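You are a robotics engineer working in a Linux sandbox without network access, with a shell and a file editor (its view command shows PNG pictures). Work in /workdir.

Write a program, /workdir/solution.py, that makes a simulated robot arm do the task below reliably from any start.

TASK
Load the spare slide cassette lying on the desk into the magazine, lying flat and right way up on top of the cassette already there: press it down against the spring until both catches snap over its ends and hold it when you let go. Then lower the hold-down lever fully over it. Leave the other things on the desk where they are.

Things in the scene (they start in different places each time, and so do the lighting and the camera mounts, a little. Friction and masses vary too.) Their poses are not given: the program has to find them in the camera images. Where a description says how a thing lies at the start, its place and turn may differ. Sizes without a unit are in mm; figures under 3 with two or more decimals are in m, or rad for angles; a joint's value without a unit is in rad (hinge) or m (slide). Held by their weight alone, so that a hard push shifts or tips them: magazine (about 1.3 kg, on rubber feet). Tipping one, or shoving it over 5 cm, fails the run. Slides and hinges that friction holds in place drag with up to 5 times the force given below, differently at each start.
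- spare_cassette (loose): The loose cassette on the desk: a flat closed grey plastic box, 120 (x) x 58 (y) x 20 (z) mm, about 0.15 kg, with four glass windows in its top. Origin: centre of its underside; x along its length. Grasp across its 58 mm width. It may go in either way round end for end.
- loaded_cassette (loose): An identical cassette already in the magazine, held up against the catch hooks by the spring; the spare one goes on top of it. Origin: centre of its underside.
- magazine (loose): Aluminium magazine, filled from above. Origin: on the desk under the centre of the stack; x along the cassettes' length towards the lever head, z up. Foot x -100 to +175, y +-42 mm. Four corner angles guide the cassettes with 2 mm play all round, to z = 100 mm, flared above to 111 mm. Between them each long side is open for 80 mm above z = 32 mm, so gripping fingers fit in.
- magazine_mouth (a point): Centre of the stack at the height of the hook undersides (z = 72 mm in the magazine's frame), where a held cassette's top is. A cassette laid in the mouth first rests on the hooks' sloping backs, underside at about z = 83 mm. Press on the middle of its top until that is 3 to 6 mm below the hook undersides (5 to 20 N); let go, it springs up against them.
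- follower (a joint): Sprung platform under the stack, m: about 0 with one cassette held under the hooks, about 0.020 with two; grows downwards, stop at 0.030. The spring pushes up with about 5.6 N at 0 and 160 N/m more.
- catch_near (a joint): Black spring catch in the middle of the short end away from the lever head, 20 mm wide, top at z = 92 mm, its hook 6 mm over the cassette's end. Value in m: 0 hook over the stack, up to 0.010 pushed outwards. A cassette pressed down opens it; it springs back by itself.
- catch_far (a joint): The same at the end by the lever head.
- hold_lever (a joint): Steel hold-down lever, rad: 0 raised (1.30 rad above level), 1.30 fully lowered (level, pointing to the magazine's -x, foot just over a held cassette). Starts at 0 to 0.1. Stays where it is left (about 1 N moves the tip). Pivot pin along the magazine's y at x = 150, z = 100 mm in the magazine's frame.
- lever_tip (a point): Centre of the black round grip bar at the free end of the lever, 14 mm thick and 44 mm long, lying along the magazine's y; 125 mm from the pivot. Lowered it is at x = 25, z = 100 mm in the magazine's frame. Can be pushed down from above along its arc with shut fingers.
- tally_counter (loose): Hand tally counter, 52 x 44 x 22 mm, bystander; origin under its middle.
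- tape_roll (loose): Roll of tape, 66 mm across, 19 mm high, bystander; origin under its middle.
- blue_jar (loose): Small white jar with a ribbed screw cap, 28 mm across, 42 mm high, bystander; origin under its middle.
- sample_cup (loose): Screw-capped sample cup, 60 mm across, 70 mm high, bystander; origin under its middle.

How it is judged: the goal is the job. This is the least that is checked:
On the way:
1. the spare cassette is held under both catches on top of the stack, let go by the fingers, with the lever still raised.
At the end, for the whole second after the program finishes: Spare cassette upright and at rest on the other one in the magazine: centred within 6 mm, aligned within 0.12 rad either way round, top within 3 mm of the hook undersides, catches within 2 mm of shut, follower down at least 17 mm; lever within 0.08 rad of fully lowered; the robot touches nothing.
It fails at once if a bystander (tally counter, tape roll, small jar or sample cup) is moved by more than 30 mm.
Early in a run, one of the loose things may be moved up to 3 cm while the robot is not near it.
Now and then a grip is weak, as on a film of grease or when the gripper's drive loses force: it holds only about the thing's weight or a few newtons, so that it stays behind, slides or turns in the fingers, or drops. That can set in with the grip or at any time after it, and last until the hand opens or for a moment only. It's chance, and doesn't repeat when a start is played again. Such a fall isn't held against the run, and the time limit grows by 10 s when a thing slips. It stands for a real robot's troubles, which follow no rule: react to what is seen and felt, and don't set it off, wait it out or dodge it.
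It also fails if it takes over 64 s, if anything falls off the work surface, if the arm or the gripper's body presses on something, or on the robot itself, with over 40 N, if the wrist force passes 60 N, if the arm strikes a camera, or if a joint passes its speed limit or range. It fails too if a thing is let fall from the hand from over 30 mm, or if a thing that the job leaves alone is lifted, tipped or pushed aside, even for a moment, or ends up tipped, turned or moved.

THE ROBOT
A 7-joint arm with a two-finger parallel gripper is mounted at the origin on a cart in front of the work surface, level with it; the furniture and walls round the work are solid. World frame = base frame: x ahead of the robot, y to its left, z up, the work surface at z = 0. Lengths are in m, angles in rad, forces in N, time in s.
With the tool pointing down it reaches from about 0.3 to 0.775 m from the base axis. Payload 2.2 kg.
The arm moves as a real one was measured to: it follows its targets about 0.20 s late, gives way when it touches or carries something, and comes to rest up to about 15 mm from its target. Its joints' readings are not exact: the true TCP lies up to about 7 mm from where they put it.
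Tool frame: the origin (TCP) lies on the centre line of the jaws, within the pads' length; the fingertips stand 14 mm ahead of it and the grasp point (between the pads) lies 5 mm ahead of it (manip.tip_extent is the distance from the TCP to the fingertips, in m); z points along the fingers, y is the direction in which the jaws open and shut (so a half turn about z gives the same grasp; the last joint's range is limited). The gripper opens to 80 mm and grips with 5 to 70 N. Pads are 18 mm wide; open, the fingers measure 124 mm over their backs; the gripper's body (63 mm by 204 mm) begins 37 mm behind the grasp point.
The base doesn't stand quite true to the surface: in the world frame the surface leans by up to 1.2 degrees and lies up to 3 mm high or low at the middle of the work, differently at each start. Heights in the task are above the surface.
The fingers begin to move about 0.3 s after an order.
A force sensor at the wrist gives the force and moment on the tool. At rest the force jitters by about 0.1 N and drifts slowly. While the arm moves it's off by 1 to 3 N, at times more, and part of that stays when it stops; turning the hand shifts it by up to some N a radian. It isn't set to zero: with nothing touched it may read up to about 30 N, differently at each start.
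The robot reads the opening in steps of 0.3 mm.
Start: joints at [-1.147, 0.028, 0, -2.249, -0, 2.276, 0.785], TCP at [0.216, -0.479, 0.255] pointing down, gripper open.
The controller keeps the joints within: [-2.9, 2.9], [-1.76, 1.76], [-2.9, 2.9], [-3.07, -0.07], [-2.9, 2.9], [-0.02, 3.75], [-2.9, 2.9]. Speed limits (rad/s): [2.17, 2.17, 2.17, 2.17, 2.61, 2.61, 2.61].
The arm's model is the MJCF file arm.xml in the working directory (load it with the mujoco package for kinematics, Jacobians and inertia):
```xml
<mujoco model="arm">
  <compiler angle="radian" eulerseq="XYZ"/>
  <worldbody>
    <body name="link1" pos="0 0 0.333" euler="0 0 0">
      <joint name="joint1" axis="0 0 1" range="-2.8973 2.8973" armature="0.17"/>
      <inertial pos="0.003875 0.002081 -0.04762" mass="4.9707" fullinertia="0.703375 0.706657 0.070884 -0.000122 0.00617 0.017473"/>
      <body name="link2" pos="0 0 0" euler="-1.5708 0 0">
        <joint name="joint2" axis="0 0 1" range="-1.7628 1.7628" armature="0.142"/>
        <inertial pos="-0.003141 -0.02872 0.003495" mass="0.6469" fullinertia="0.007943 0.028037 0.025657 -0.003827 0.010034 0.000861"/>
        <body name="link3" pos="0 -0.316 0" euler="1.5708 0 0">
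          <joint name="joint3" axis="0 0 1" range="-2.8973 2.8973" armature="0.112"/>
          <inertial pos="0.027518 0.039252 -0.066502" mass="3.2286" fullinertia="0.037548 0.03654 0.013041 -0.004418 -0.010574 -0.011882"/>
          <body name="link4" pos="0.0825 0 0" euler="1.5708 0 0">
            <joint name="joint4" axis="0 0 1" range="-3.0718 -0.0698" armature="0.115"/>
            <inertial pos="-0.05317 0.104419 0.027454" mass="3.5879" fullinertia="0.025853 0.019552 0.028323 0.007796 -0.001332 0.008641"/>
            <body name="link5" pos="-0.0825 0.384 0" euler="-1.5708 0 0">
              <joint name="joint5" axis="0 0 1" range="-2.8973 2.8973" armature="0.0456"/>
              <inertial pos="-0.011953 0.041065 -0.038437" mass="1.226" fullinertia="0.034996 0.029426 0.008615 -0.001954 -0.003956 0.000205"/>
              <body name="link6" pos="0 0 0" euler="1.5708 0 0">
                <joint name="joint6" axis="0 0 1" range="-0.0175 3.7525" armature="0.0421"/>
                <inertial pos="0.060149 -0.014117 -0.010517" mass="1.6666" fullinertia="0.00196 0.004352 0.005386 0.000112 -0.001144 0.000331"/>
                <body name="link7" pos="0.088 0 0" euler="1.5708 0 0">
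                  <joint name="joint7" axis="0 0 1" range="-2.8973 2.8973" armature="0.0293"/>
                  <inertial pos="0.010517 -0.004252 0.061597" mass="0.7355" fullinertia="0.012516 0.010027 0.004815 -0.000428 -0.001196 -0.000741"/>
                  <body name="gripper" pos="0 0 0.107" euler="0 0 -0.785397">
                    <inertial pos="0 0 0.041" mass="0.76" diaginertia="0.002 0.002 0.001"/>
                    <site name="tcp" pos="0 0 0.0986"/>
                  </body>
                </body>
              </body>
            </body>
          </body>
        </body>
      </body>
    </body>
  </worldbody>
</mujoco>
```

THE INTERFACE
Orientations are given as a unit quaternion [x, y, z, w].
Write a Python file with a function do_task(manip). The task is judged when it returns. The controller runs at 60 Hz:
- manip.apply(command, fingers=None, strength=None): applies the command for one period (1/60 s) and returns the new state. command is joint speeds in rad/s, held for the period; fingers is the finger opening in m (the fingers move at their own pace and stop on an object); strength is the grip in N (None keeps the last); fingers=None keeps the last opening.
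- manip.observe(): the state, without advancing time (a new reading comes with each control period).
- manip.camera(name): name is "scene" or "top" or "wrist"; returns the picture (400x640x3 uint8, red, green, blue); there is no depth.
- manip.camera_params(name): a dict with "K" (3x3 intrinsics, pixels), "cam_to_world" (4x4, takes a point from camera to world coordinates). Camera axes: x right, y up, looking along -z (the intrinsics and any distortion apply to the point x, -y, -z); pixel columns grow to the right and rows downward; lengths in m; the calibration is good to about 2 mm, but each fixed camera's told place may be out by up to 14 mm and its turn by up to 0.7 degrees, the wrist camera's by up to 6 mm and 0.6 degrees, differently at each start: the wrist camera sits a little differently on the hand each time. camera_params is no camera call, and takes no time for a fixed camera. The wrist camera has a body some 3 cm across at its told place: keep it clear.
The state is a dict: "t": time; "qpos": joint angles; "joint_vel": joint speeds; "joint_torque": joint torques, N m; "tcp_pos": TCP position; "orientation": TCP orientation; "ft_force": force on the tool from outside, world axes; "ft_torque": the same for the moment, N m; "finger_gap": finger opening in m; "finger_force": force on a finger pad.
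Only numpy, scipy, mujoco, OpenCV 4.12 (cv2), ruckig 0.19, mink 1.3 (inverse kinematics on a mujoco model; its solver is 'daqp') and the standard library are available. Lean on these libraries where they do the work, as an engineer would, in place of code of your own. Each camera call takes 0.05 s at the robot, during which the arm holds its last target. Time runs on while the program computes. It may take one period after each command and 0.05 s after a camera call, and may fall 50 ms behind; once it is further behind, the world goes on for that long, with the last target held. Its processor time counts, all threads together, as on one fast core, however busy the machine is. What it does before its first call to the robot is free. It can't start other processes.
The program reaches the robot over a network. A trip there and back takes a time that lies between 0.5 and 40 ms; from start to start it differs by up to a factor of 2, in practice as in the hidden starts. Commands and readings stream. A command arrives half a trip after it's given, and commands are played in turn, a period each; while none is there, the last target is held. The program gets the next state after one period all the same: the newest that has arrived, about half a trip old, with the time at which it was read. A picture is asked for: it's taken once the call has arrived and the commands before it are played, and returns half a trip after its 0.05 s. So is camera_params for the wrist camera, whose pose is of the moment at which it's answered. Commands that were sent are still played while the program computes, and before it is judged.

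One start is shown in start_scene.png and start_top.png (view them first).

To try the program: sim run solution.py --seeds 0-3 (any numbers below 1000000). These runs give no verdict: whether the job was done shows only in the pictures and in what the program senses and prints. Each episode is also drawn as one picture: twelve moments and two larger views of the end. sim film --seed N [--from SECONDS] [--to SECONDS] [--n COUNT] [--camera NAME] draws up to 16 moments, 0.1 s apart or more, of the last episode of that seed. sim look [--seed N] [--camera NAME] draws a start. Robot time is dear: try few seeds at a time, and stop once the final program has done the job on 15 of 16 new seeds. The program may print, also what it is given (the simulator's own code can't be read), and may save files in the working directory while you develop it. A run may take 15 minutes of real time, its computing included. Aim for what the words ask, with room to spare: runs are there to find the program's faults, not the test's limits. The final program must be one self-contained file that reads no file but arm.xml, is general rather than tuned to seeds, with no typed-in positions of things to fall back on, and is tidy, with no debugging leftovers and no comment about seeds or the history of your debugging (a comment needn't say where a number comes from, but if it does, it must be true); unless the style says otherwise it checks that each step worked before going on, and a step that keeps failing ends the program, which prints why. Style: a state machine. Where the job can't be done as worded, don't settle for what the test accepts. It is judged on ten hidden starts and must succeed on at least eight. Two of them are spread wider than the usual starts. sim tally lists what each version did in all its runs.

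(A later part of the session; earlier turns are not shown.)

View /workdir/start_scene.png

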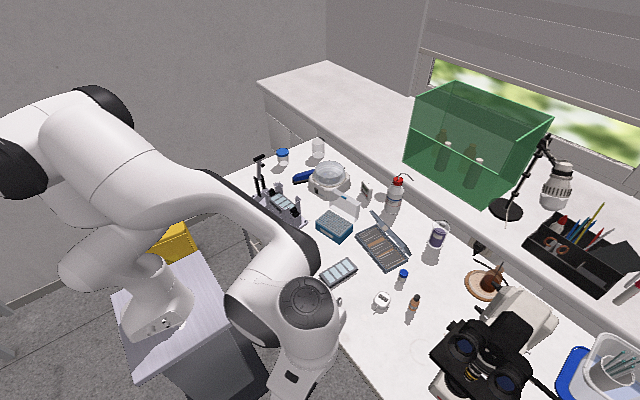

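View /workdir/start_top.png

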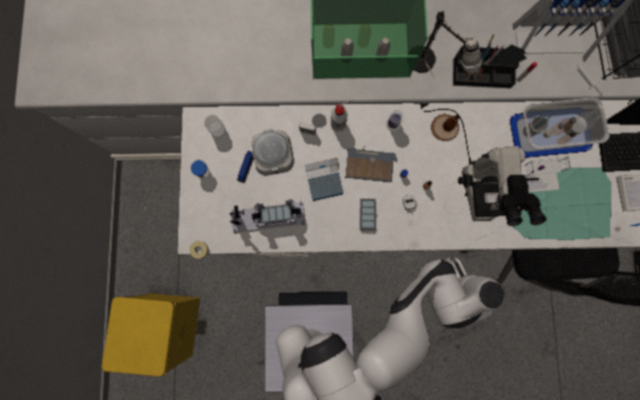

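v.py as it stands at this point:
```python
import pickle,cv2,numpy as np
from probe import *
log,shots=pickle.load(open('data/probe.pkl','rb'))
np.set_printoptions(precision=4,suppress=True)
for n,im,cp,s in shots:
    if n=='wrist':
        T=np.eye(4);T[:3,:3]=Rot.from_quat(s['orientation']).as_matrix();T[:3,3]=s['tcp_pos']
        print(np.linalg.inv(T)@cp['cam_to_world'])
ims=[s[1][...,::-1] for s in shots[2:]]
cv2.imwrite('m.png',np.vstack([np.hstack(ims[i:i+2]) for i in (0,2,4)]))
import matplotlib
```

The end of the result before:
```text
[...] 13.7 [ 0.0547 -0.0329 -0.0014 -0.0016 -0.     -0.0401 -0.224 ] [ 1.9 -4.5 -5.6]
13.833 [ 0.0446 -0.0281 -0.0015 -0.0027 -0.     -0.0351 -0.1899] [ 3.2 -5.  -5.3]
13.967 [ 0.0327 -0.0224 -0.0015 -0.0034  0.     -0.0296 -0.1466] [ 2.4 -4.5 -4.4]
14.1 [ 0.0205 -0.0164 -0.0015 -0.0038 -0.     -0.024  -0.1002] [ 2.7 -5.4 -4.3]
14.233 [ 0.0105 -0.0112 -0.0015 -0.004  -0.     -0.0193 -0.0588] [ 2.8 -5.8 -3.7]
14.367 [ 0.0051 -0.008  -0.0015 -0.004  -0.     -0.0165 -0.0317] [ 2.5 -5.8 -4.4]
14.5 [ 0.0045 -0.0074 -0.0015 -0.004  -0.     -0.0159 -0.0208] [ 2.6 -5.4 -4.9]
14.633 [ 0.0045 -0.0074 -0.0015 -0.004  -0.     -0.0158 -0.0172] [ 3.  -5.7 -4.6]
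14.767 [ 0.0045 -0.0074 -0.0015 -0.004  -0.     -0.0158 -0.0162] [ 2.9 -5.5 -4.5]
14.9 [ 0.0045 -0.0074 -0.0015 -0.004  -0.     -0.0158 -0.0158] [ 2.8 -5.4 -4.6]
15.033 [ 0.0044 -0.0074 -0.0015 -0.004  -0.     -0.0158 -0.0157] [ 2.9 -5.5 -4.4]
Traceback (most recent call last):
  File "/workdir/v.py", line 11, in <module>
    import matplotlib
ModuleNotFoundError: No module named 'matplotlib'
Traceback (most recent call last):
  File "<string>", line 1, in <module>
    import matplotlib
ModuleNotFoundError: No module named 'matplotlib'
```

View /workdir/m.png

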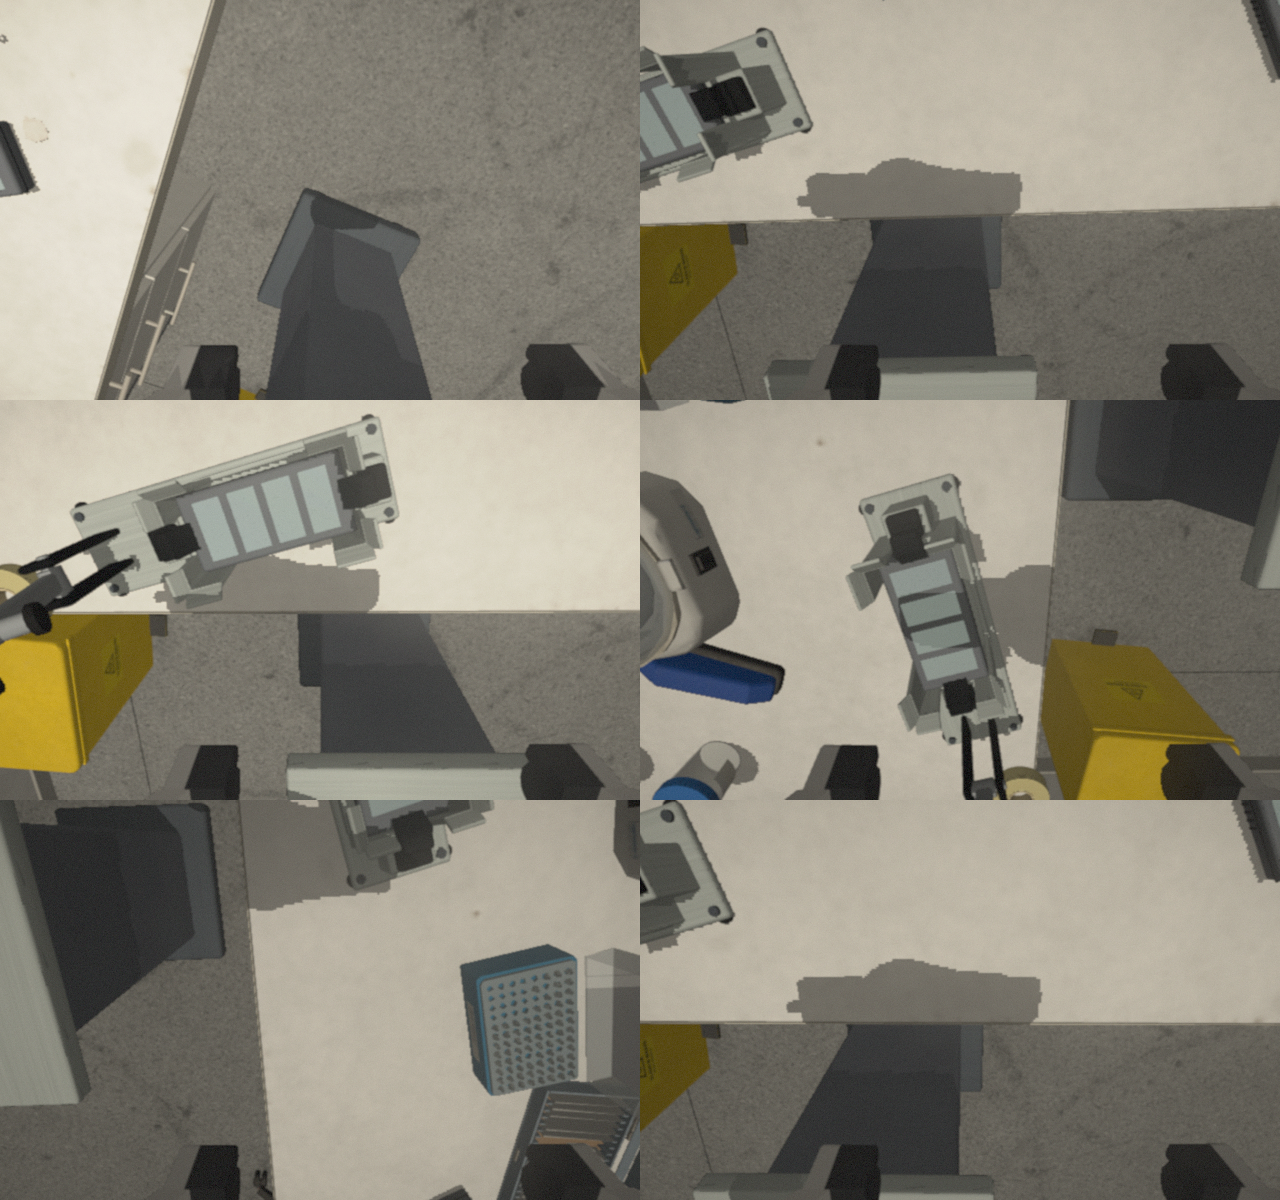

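```bash
cd /workdir; for i in 1 2 3 4 5 6; do cp pics/look_$i.png data/top_$i.png; done; for s in $(seq 7 30); do f=$(sim look --seed $s --camera top | awk '{print $2}'); cp $f data/top_$s.png; done
python -c "
import cv2,numpy as np,pickle
ims=[cv2.imread(f'data/top_{i}.png') for i in range(7,31)]
ims=[cv2.resize(i[130:275,170:480],None,fx=1.6,fy=1.6,interpolation=cv2.INTER_CUBIC) for i in ims]
cv2.imwrite('m.png',np.vstack([np.hstack(ims[i:i+4]) for i in range(0,24,4)]))
log,shots=pickle.load(open('data/probe.pkl','rb'))
a=cv2.resize(shots[4][1][0:300,0:420,::-1],None,fx=3,fy=3,interpolation=cv2.INTER_CUBIC)
b=cv2.resize(shots[0][1][120:280,200:410,::-1],None,fx=6,fy=6,interpolation=cv2.INTER_CUBIC)
cv2.imwrite('m2.png',np.vstack([a,b]))
"
```

View /workdir/m.png

View /workdir/m2.png

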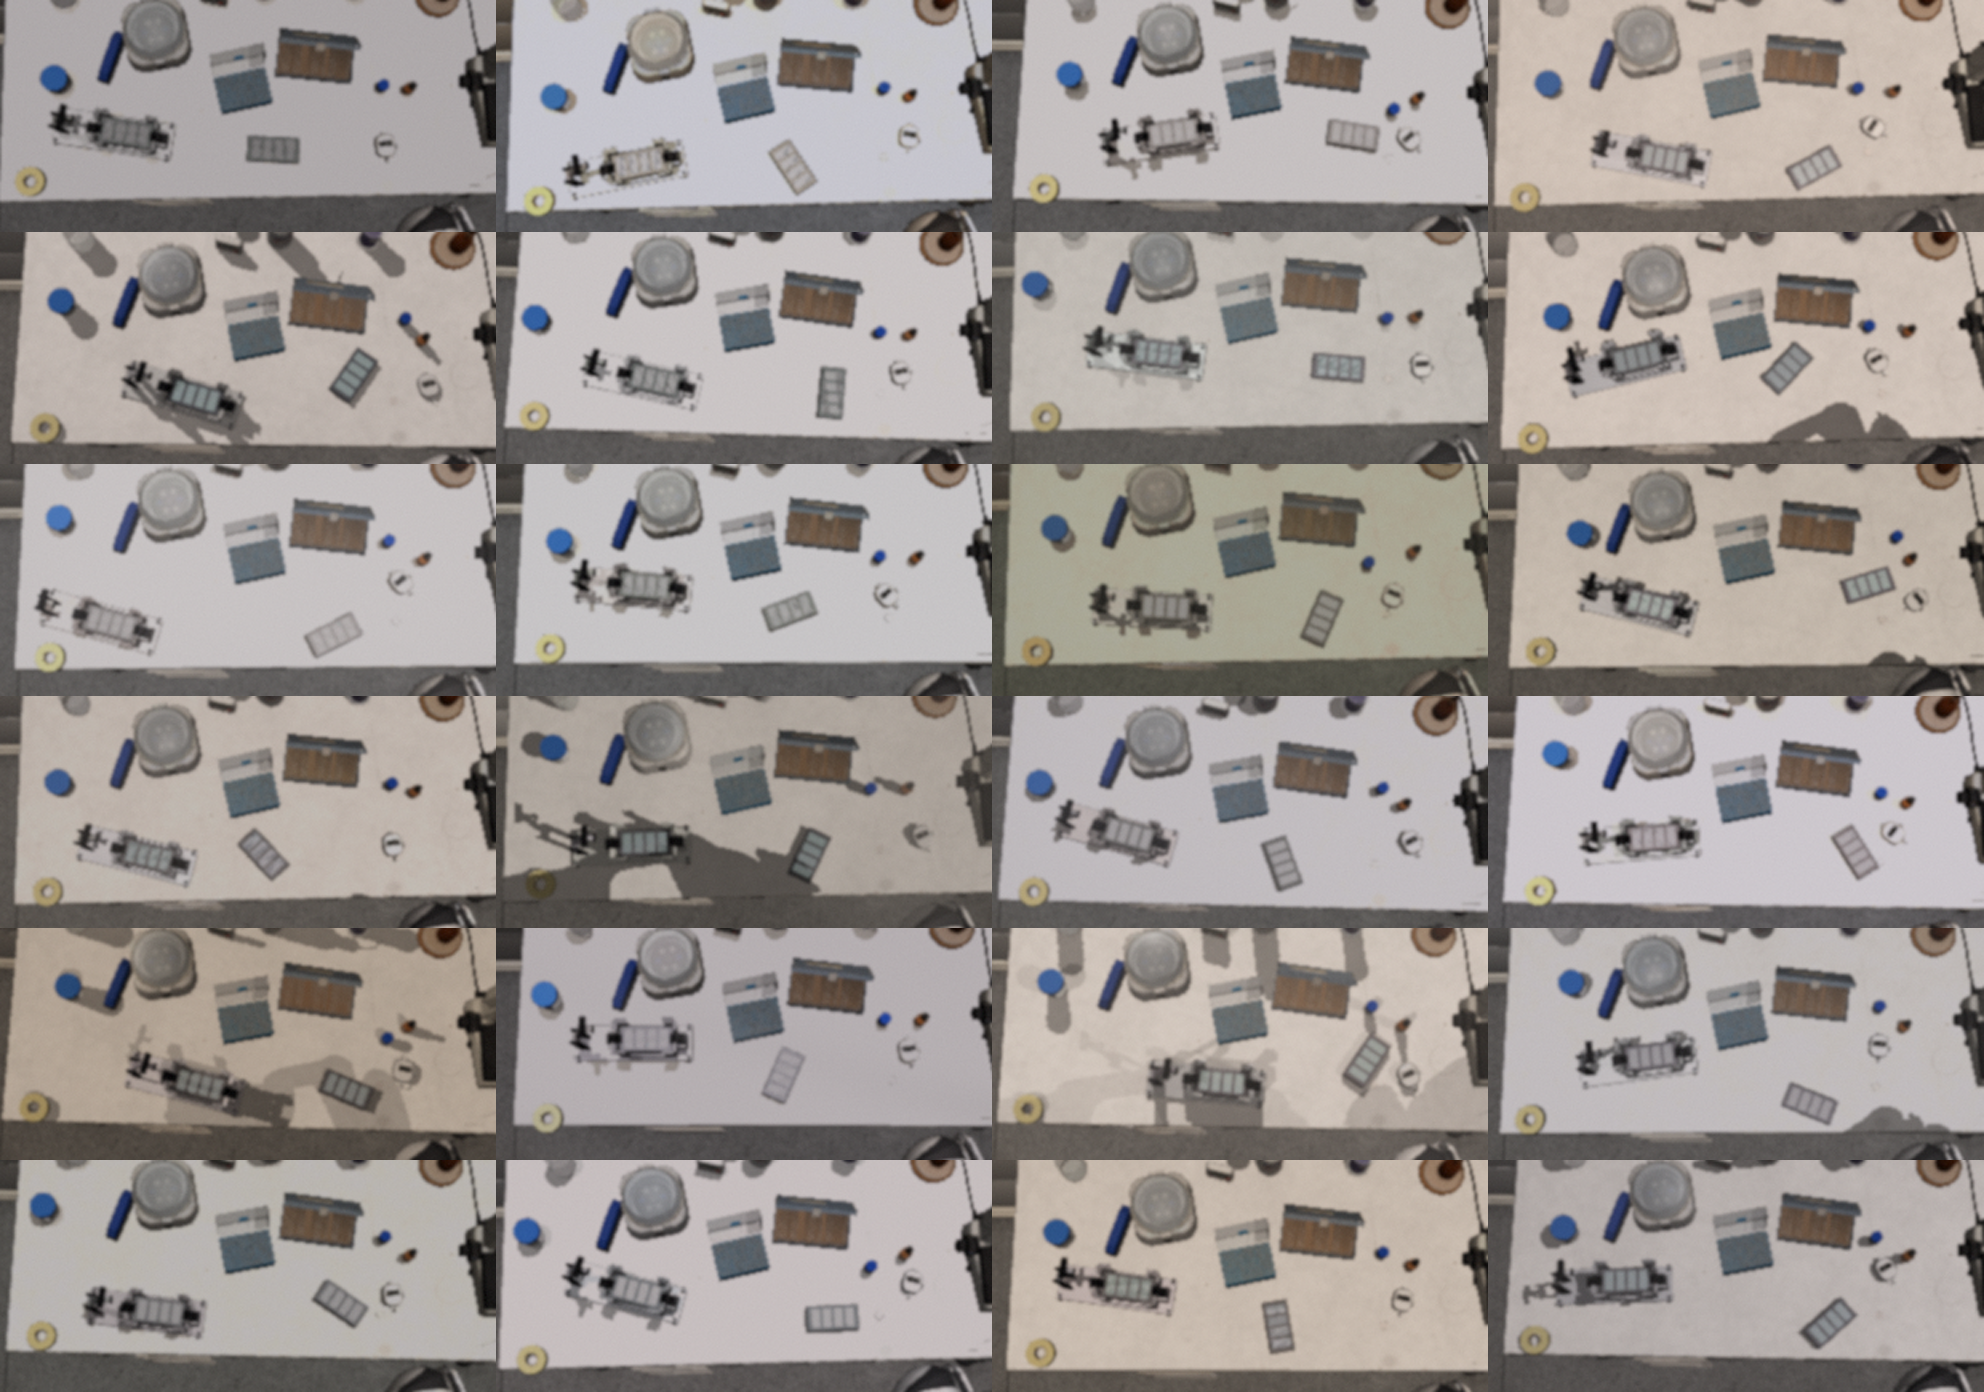

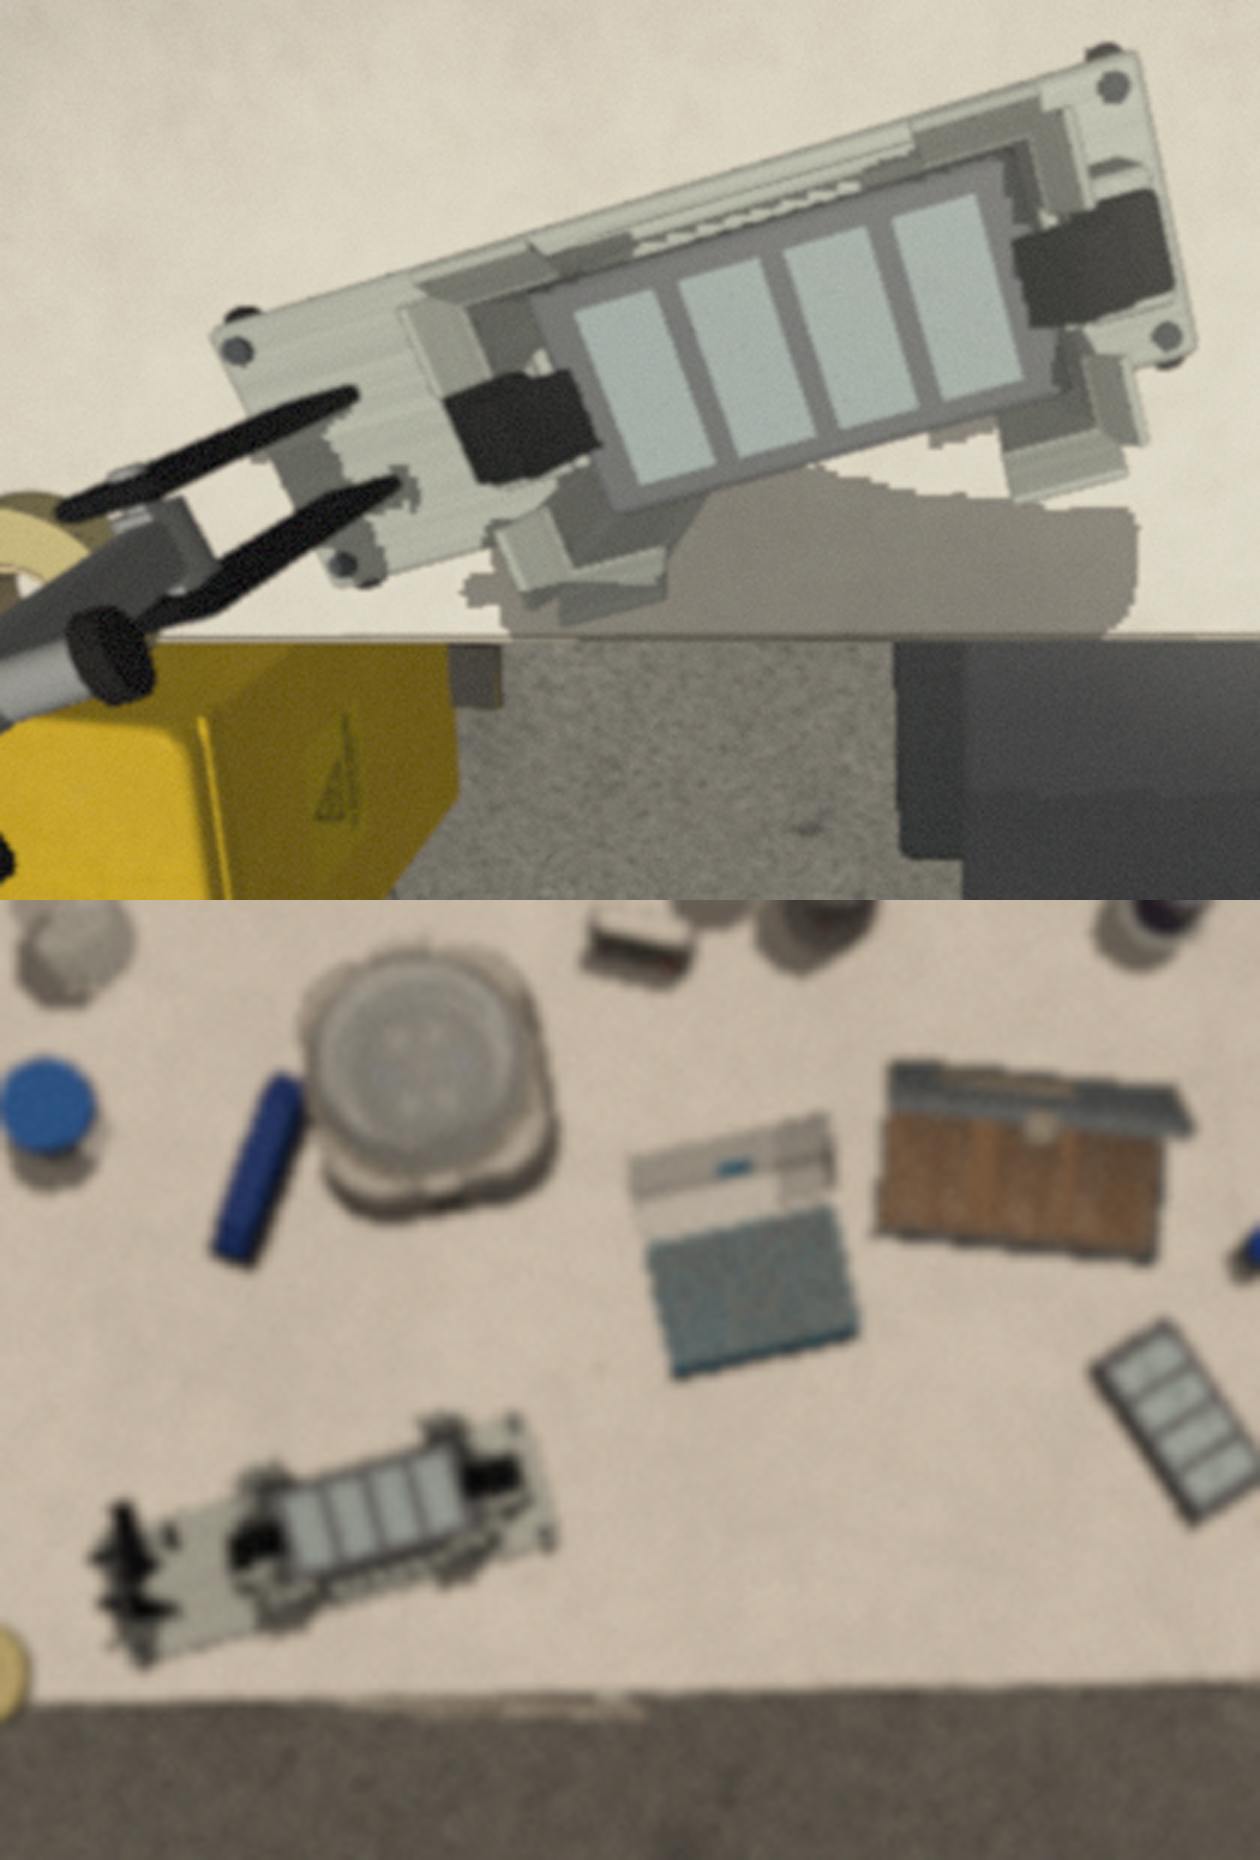

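```bash
cd /workdir; cat > v.py <<'E'
import pickle,cv2,numpy as np
from scipy.optimize import least_squares
from scipy.spatial.transform import Rotation as Rot
log,shots=pickle.load(open('data/probe.pkl','rb'))
np.set_printoptions(precision=4,suppress=True)
def back(cp,uv,z):
    K=cp['K'];T=cp['cam_to_world'];r=np.c_[(uv[:,0]-K[0,2])/K[0,0],-(uv[:,1]-K[1,2])/K[1,1],-np.ones(len(uv))]@T[:3,:3].T
    return T[:3,3]+r*((z-T[2,3])/r[:,2])[:,None]
def proj(cp,P):
    K=cp['K'];T=cp['cam_to_world'];c=(P-T[:3,3])@T[:3,:3]
    return np.stack([K[0,2]+K[0,0]*c[...,0]/-c[...,2],K[1,2]+K[1,1]*c[...,1]/c[...,2]],-1)
n,im,cp,s=shots[4]
P=back(cp,np.array([[574,312],[640,486],[975,193],[1022,380]])/3-1/3,.072);print(P)
c=P.mean(0);d=P[0]+P[1]-P[2]-P[3];yaw=np.arctan2(d[1],d[0]);print(c,yaw)
R=Rot.from_euler('z',yaw).as_matrix()
out=[]
for k in (4,5):
  n,im,cp,s=shots[k]
  for z in (.072,.092):
    X,Y=np.meshgrid(np.arange(-110,110,.2),np.arange(-50,50,.2))
    W=np.stack([X/1e3,-Y/1e3,0*X+z-.072],-1)@R.T+c
    uv=proj(cp,W).astype('f4');o=cv2.remap(im[...,::-1].copy(),uv[...,0],uv[...,1],cv2.INTER_CUBIC)
    for x in range(-100,101,10): cv2.line(o,((x+110)*5,240),((x+110)*5,260),(0,0,255))
    for y in range(-40,41,10): cv2.line(o,(540,(y+50)*5),(560,(y+50)*5),(0,0,255))
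    out.append(o)
cv2.imwrite('m.png',np.vstack([np.hstack(out[:2]),np.hstack(out[2:])]))
# desk edge straightness
for k in (3,4,7):
  g=shots[k][1].astype('f4').mean(2);xs=np.arange(5,635,30)
  print([int(np.argmax(-np.diff(g[195:240,x-2:x+3].mean(1))))+195 for x in xs])
E
python v.py
```

View /workdir/m.png

```text
[[0.4597 0.2113 0.072 ]
 [0.4166 0.1989 0.072 ]
 [0.4883 0.116  0.072 ]
 [0.445  0.1034 0.072 ]]
[0.4524 0.1574 0.072 ] 1.861345695689643
[223, 222, 221, 220, 219, 218, 218, 217, 216, 215, 214, 216, 212, 212, 211, 210, 209, 208, 208, 207, 206]
[198, 201, 211, 211, 213, 213, 210, 210, 210, 210, 210, 210, 212, 210, 210, 210, 209, 209, 209, 209, 209]
[220, 220, 223, 220, 220, 199, 220, 221, 221, 221, 221, 221, 221, 221, 221, 221, 221, 221, 222, 222, 222]
```

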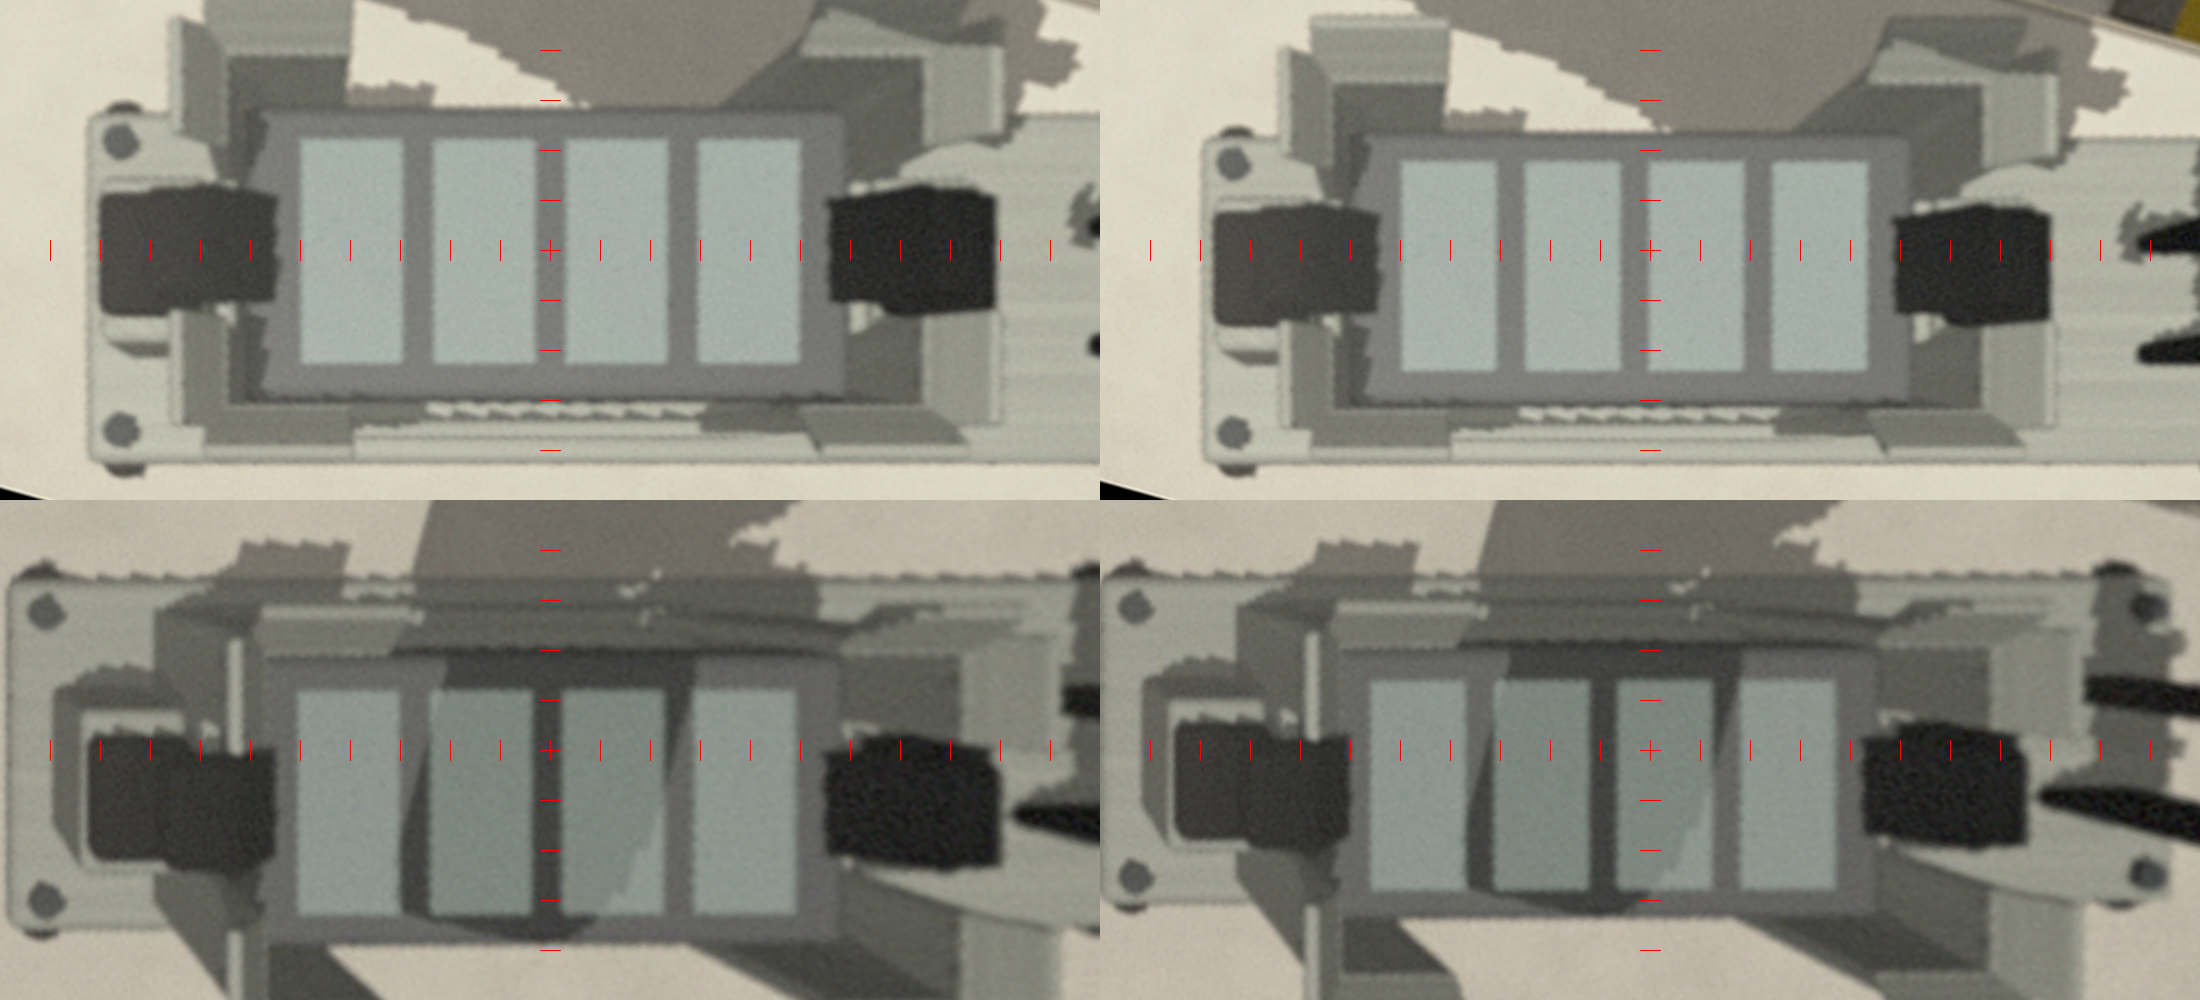

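```bash
cd /workdir; for s in 2 3 15 20; do f=$(sim look --seed $s --camera wrist | awk '{print $2}'); cp $f data/w0_$s.png; done; python -c "
import cv2,numpy as np,pickle
log,shots=pickle.load(open('data/probe.pkl','rb'))
ims=[shots[5][1][...,::-1],shots[6][1][...,::-1]]+[cv2.imread(f'data/w0_{s}.png') for s in (2,3,15,20)]
ims=[cv2.resize((255*(i[290:,100:]/255.)**.6).astype('u1'),None,fx=3,fy=3,interpolation=cv2.INTER_CUBIC) for i in ims]
cv2.imwrite('m.png',np.vstack(ims))"
```

View /workdir/m.png

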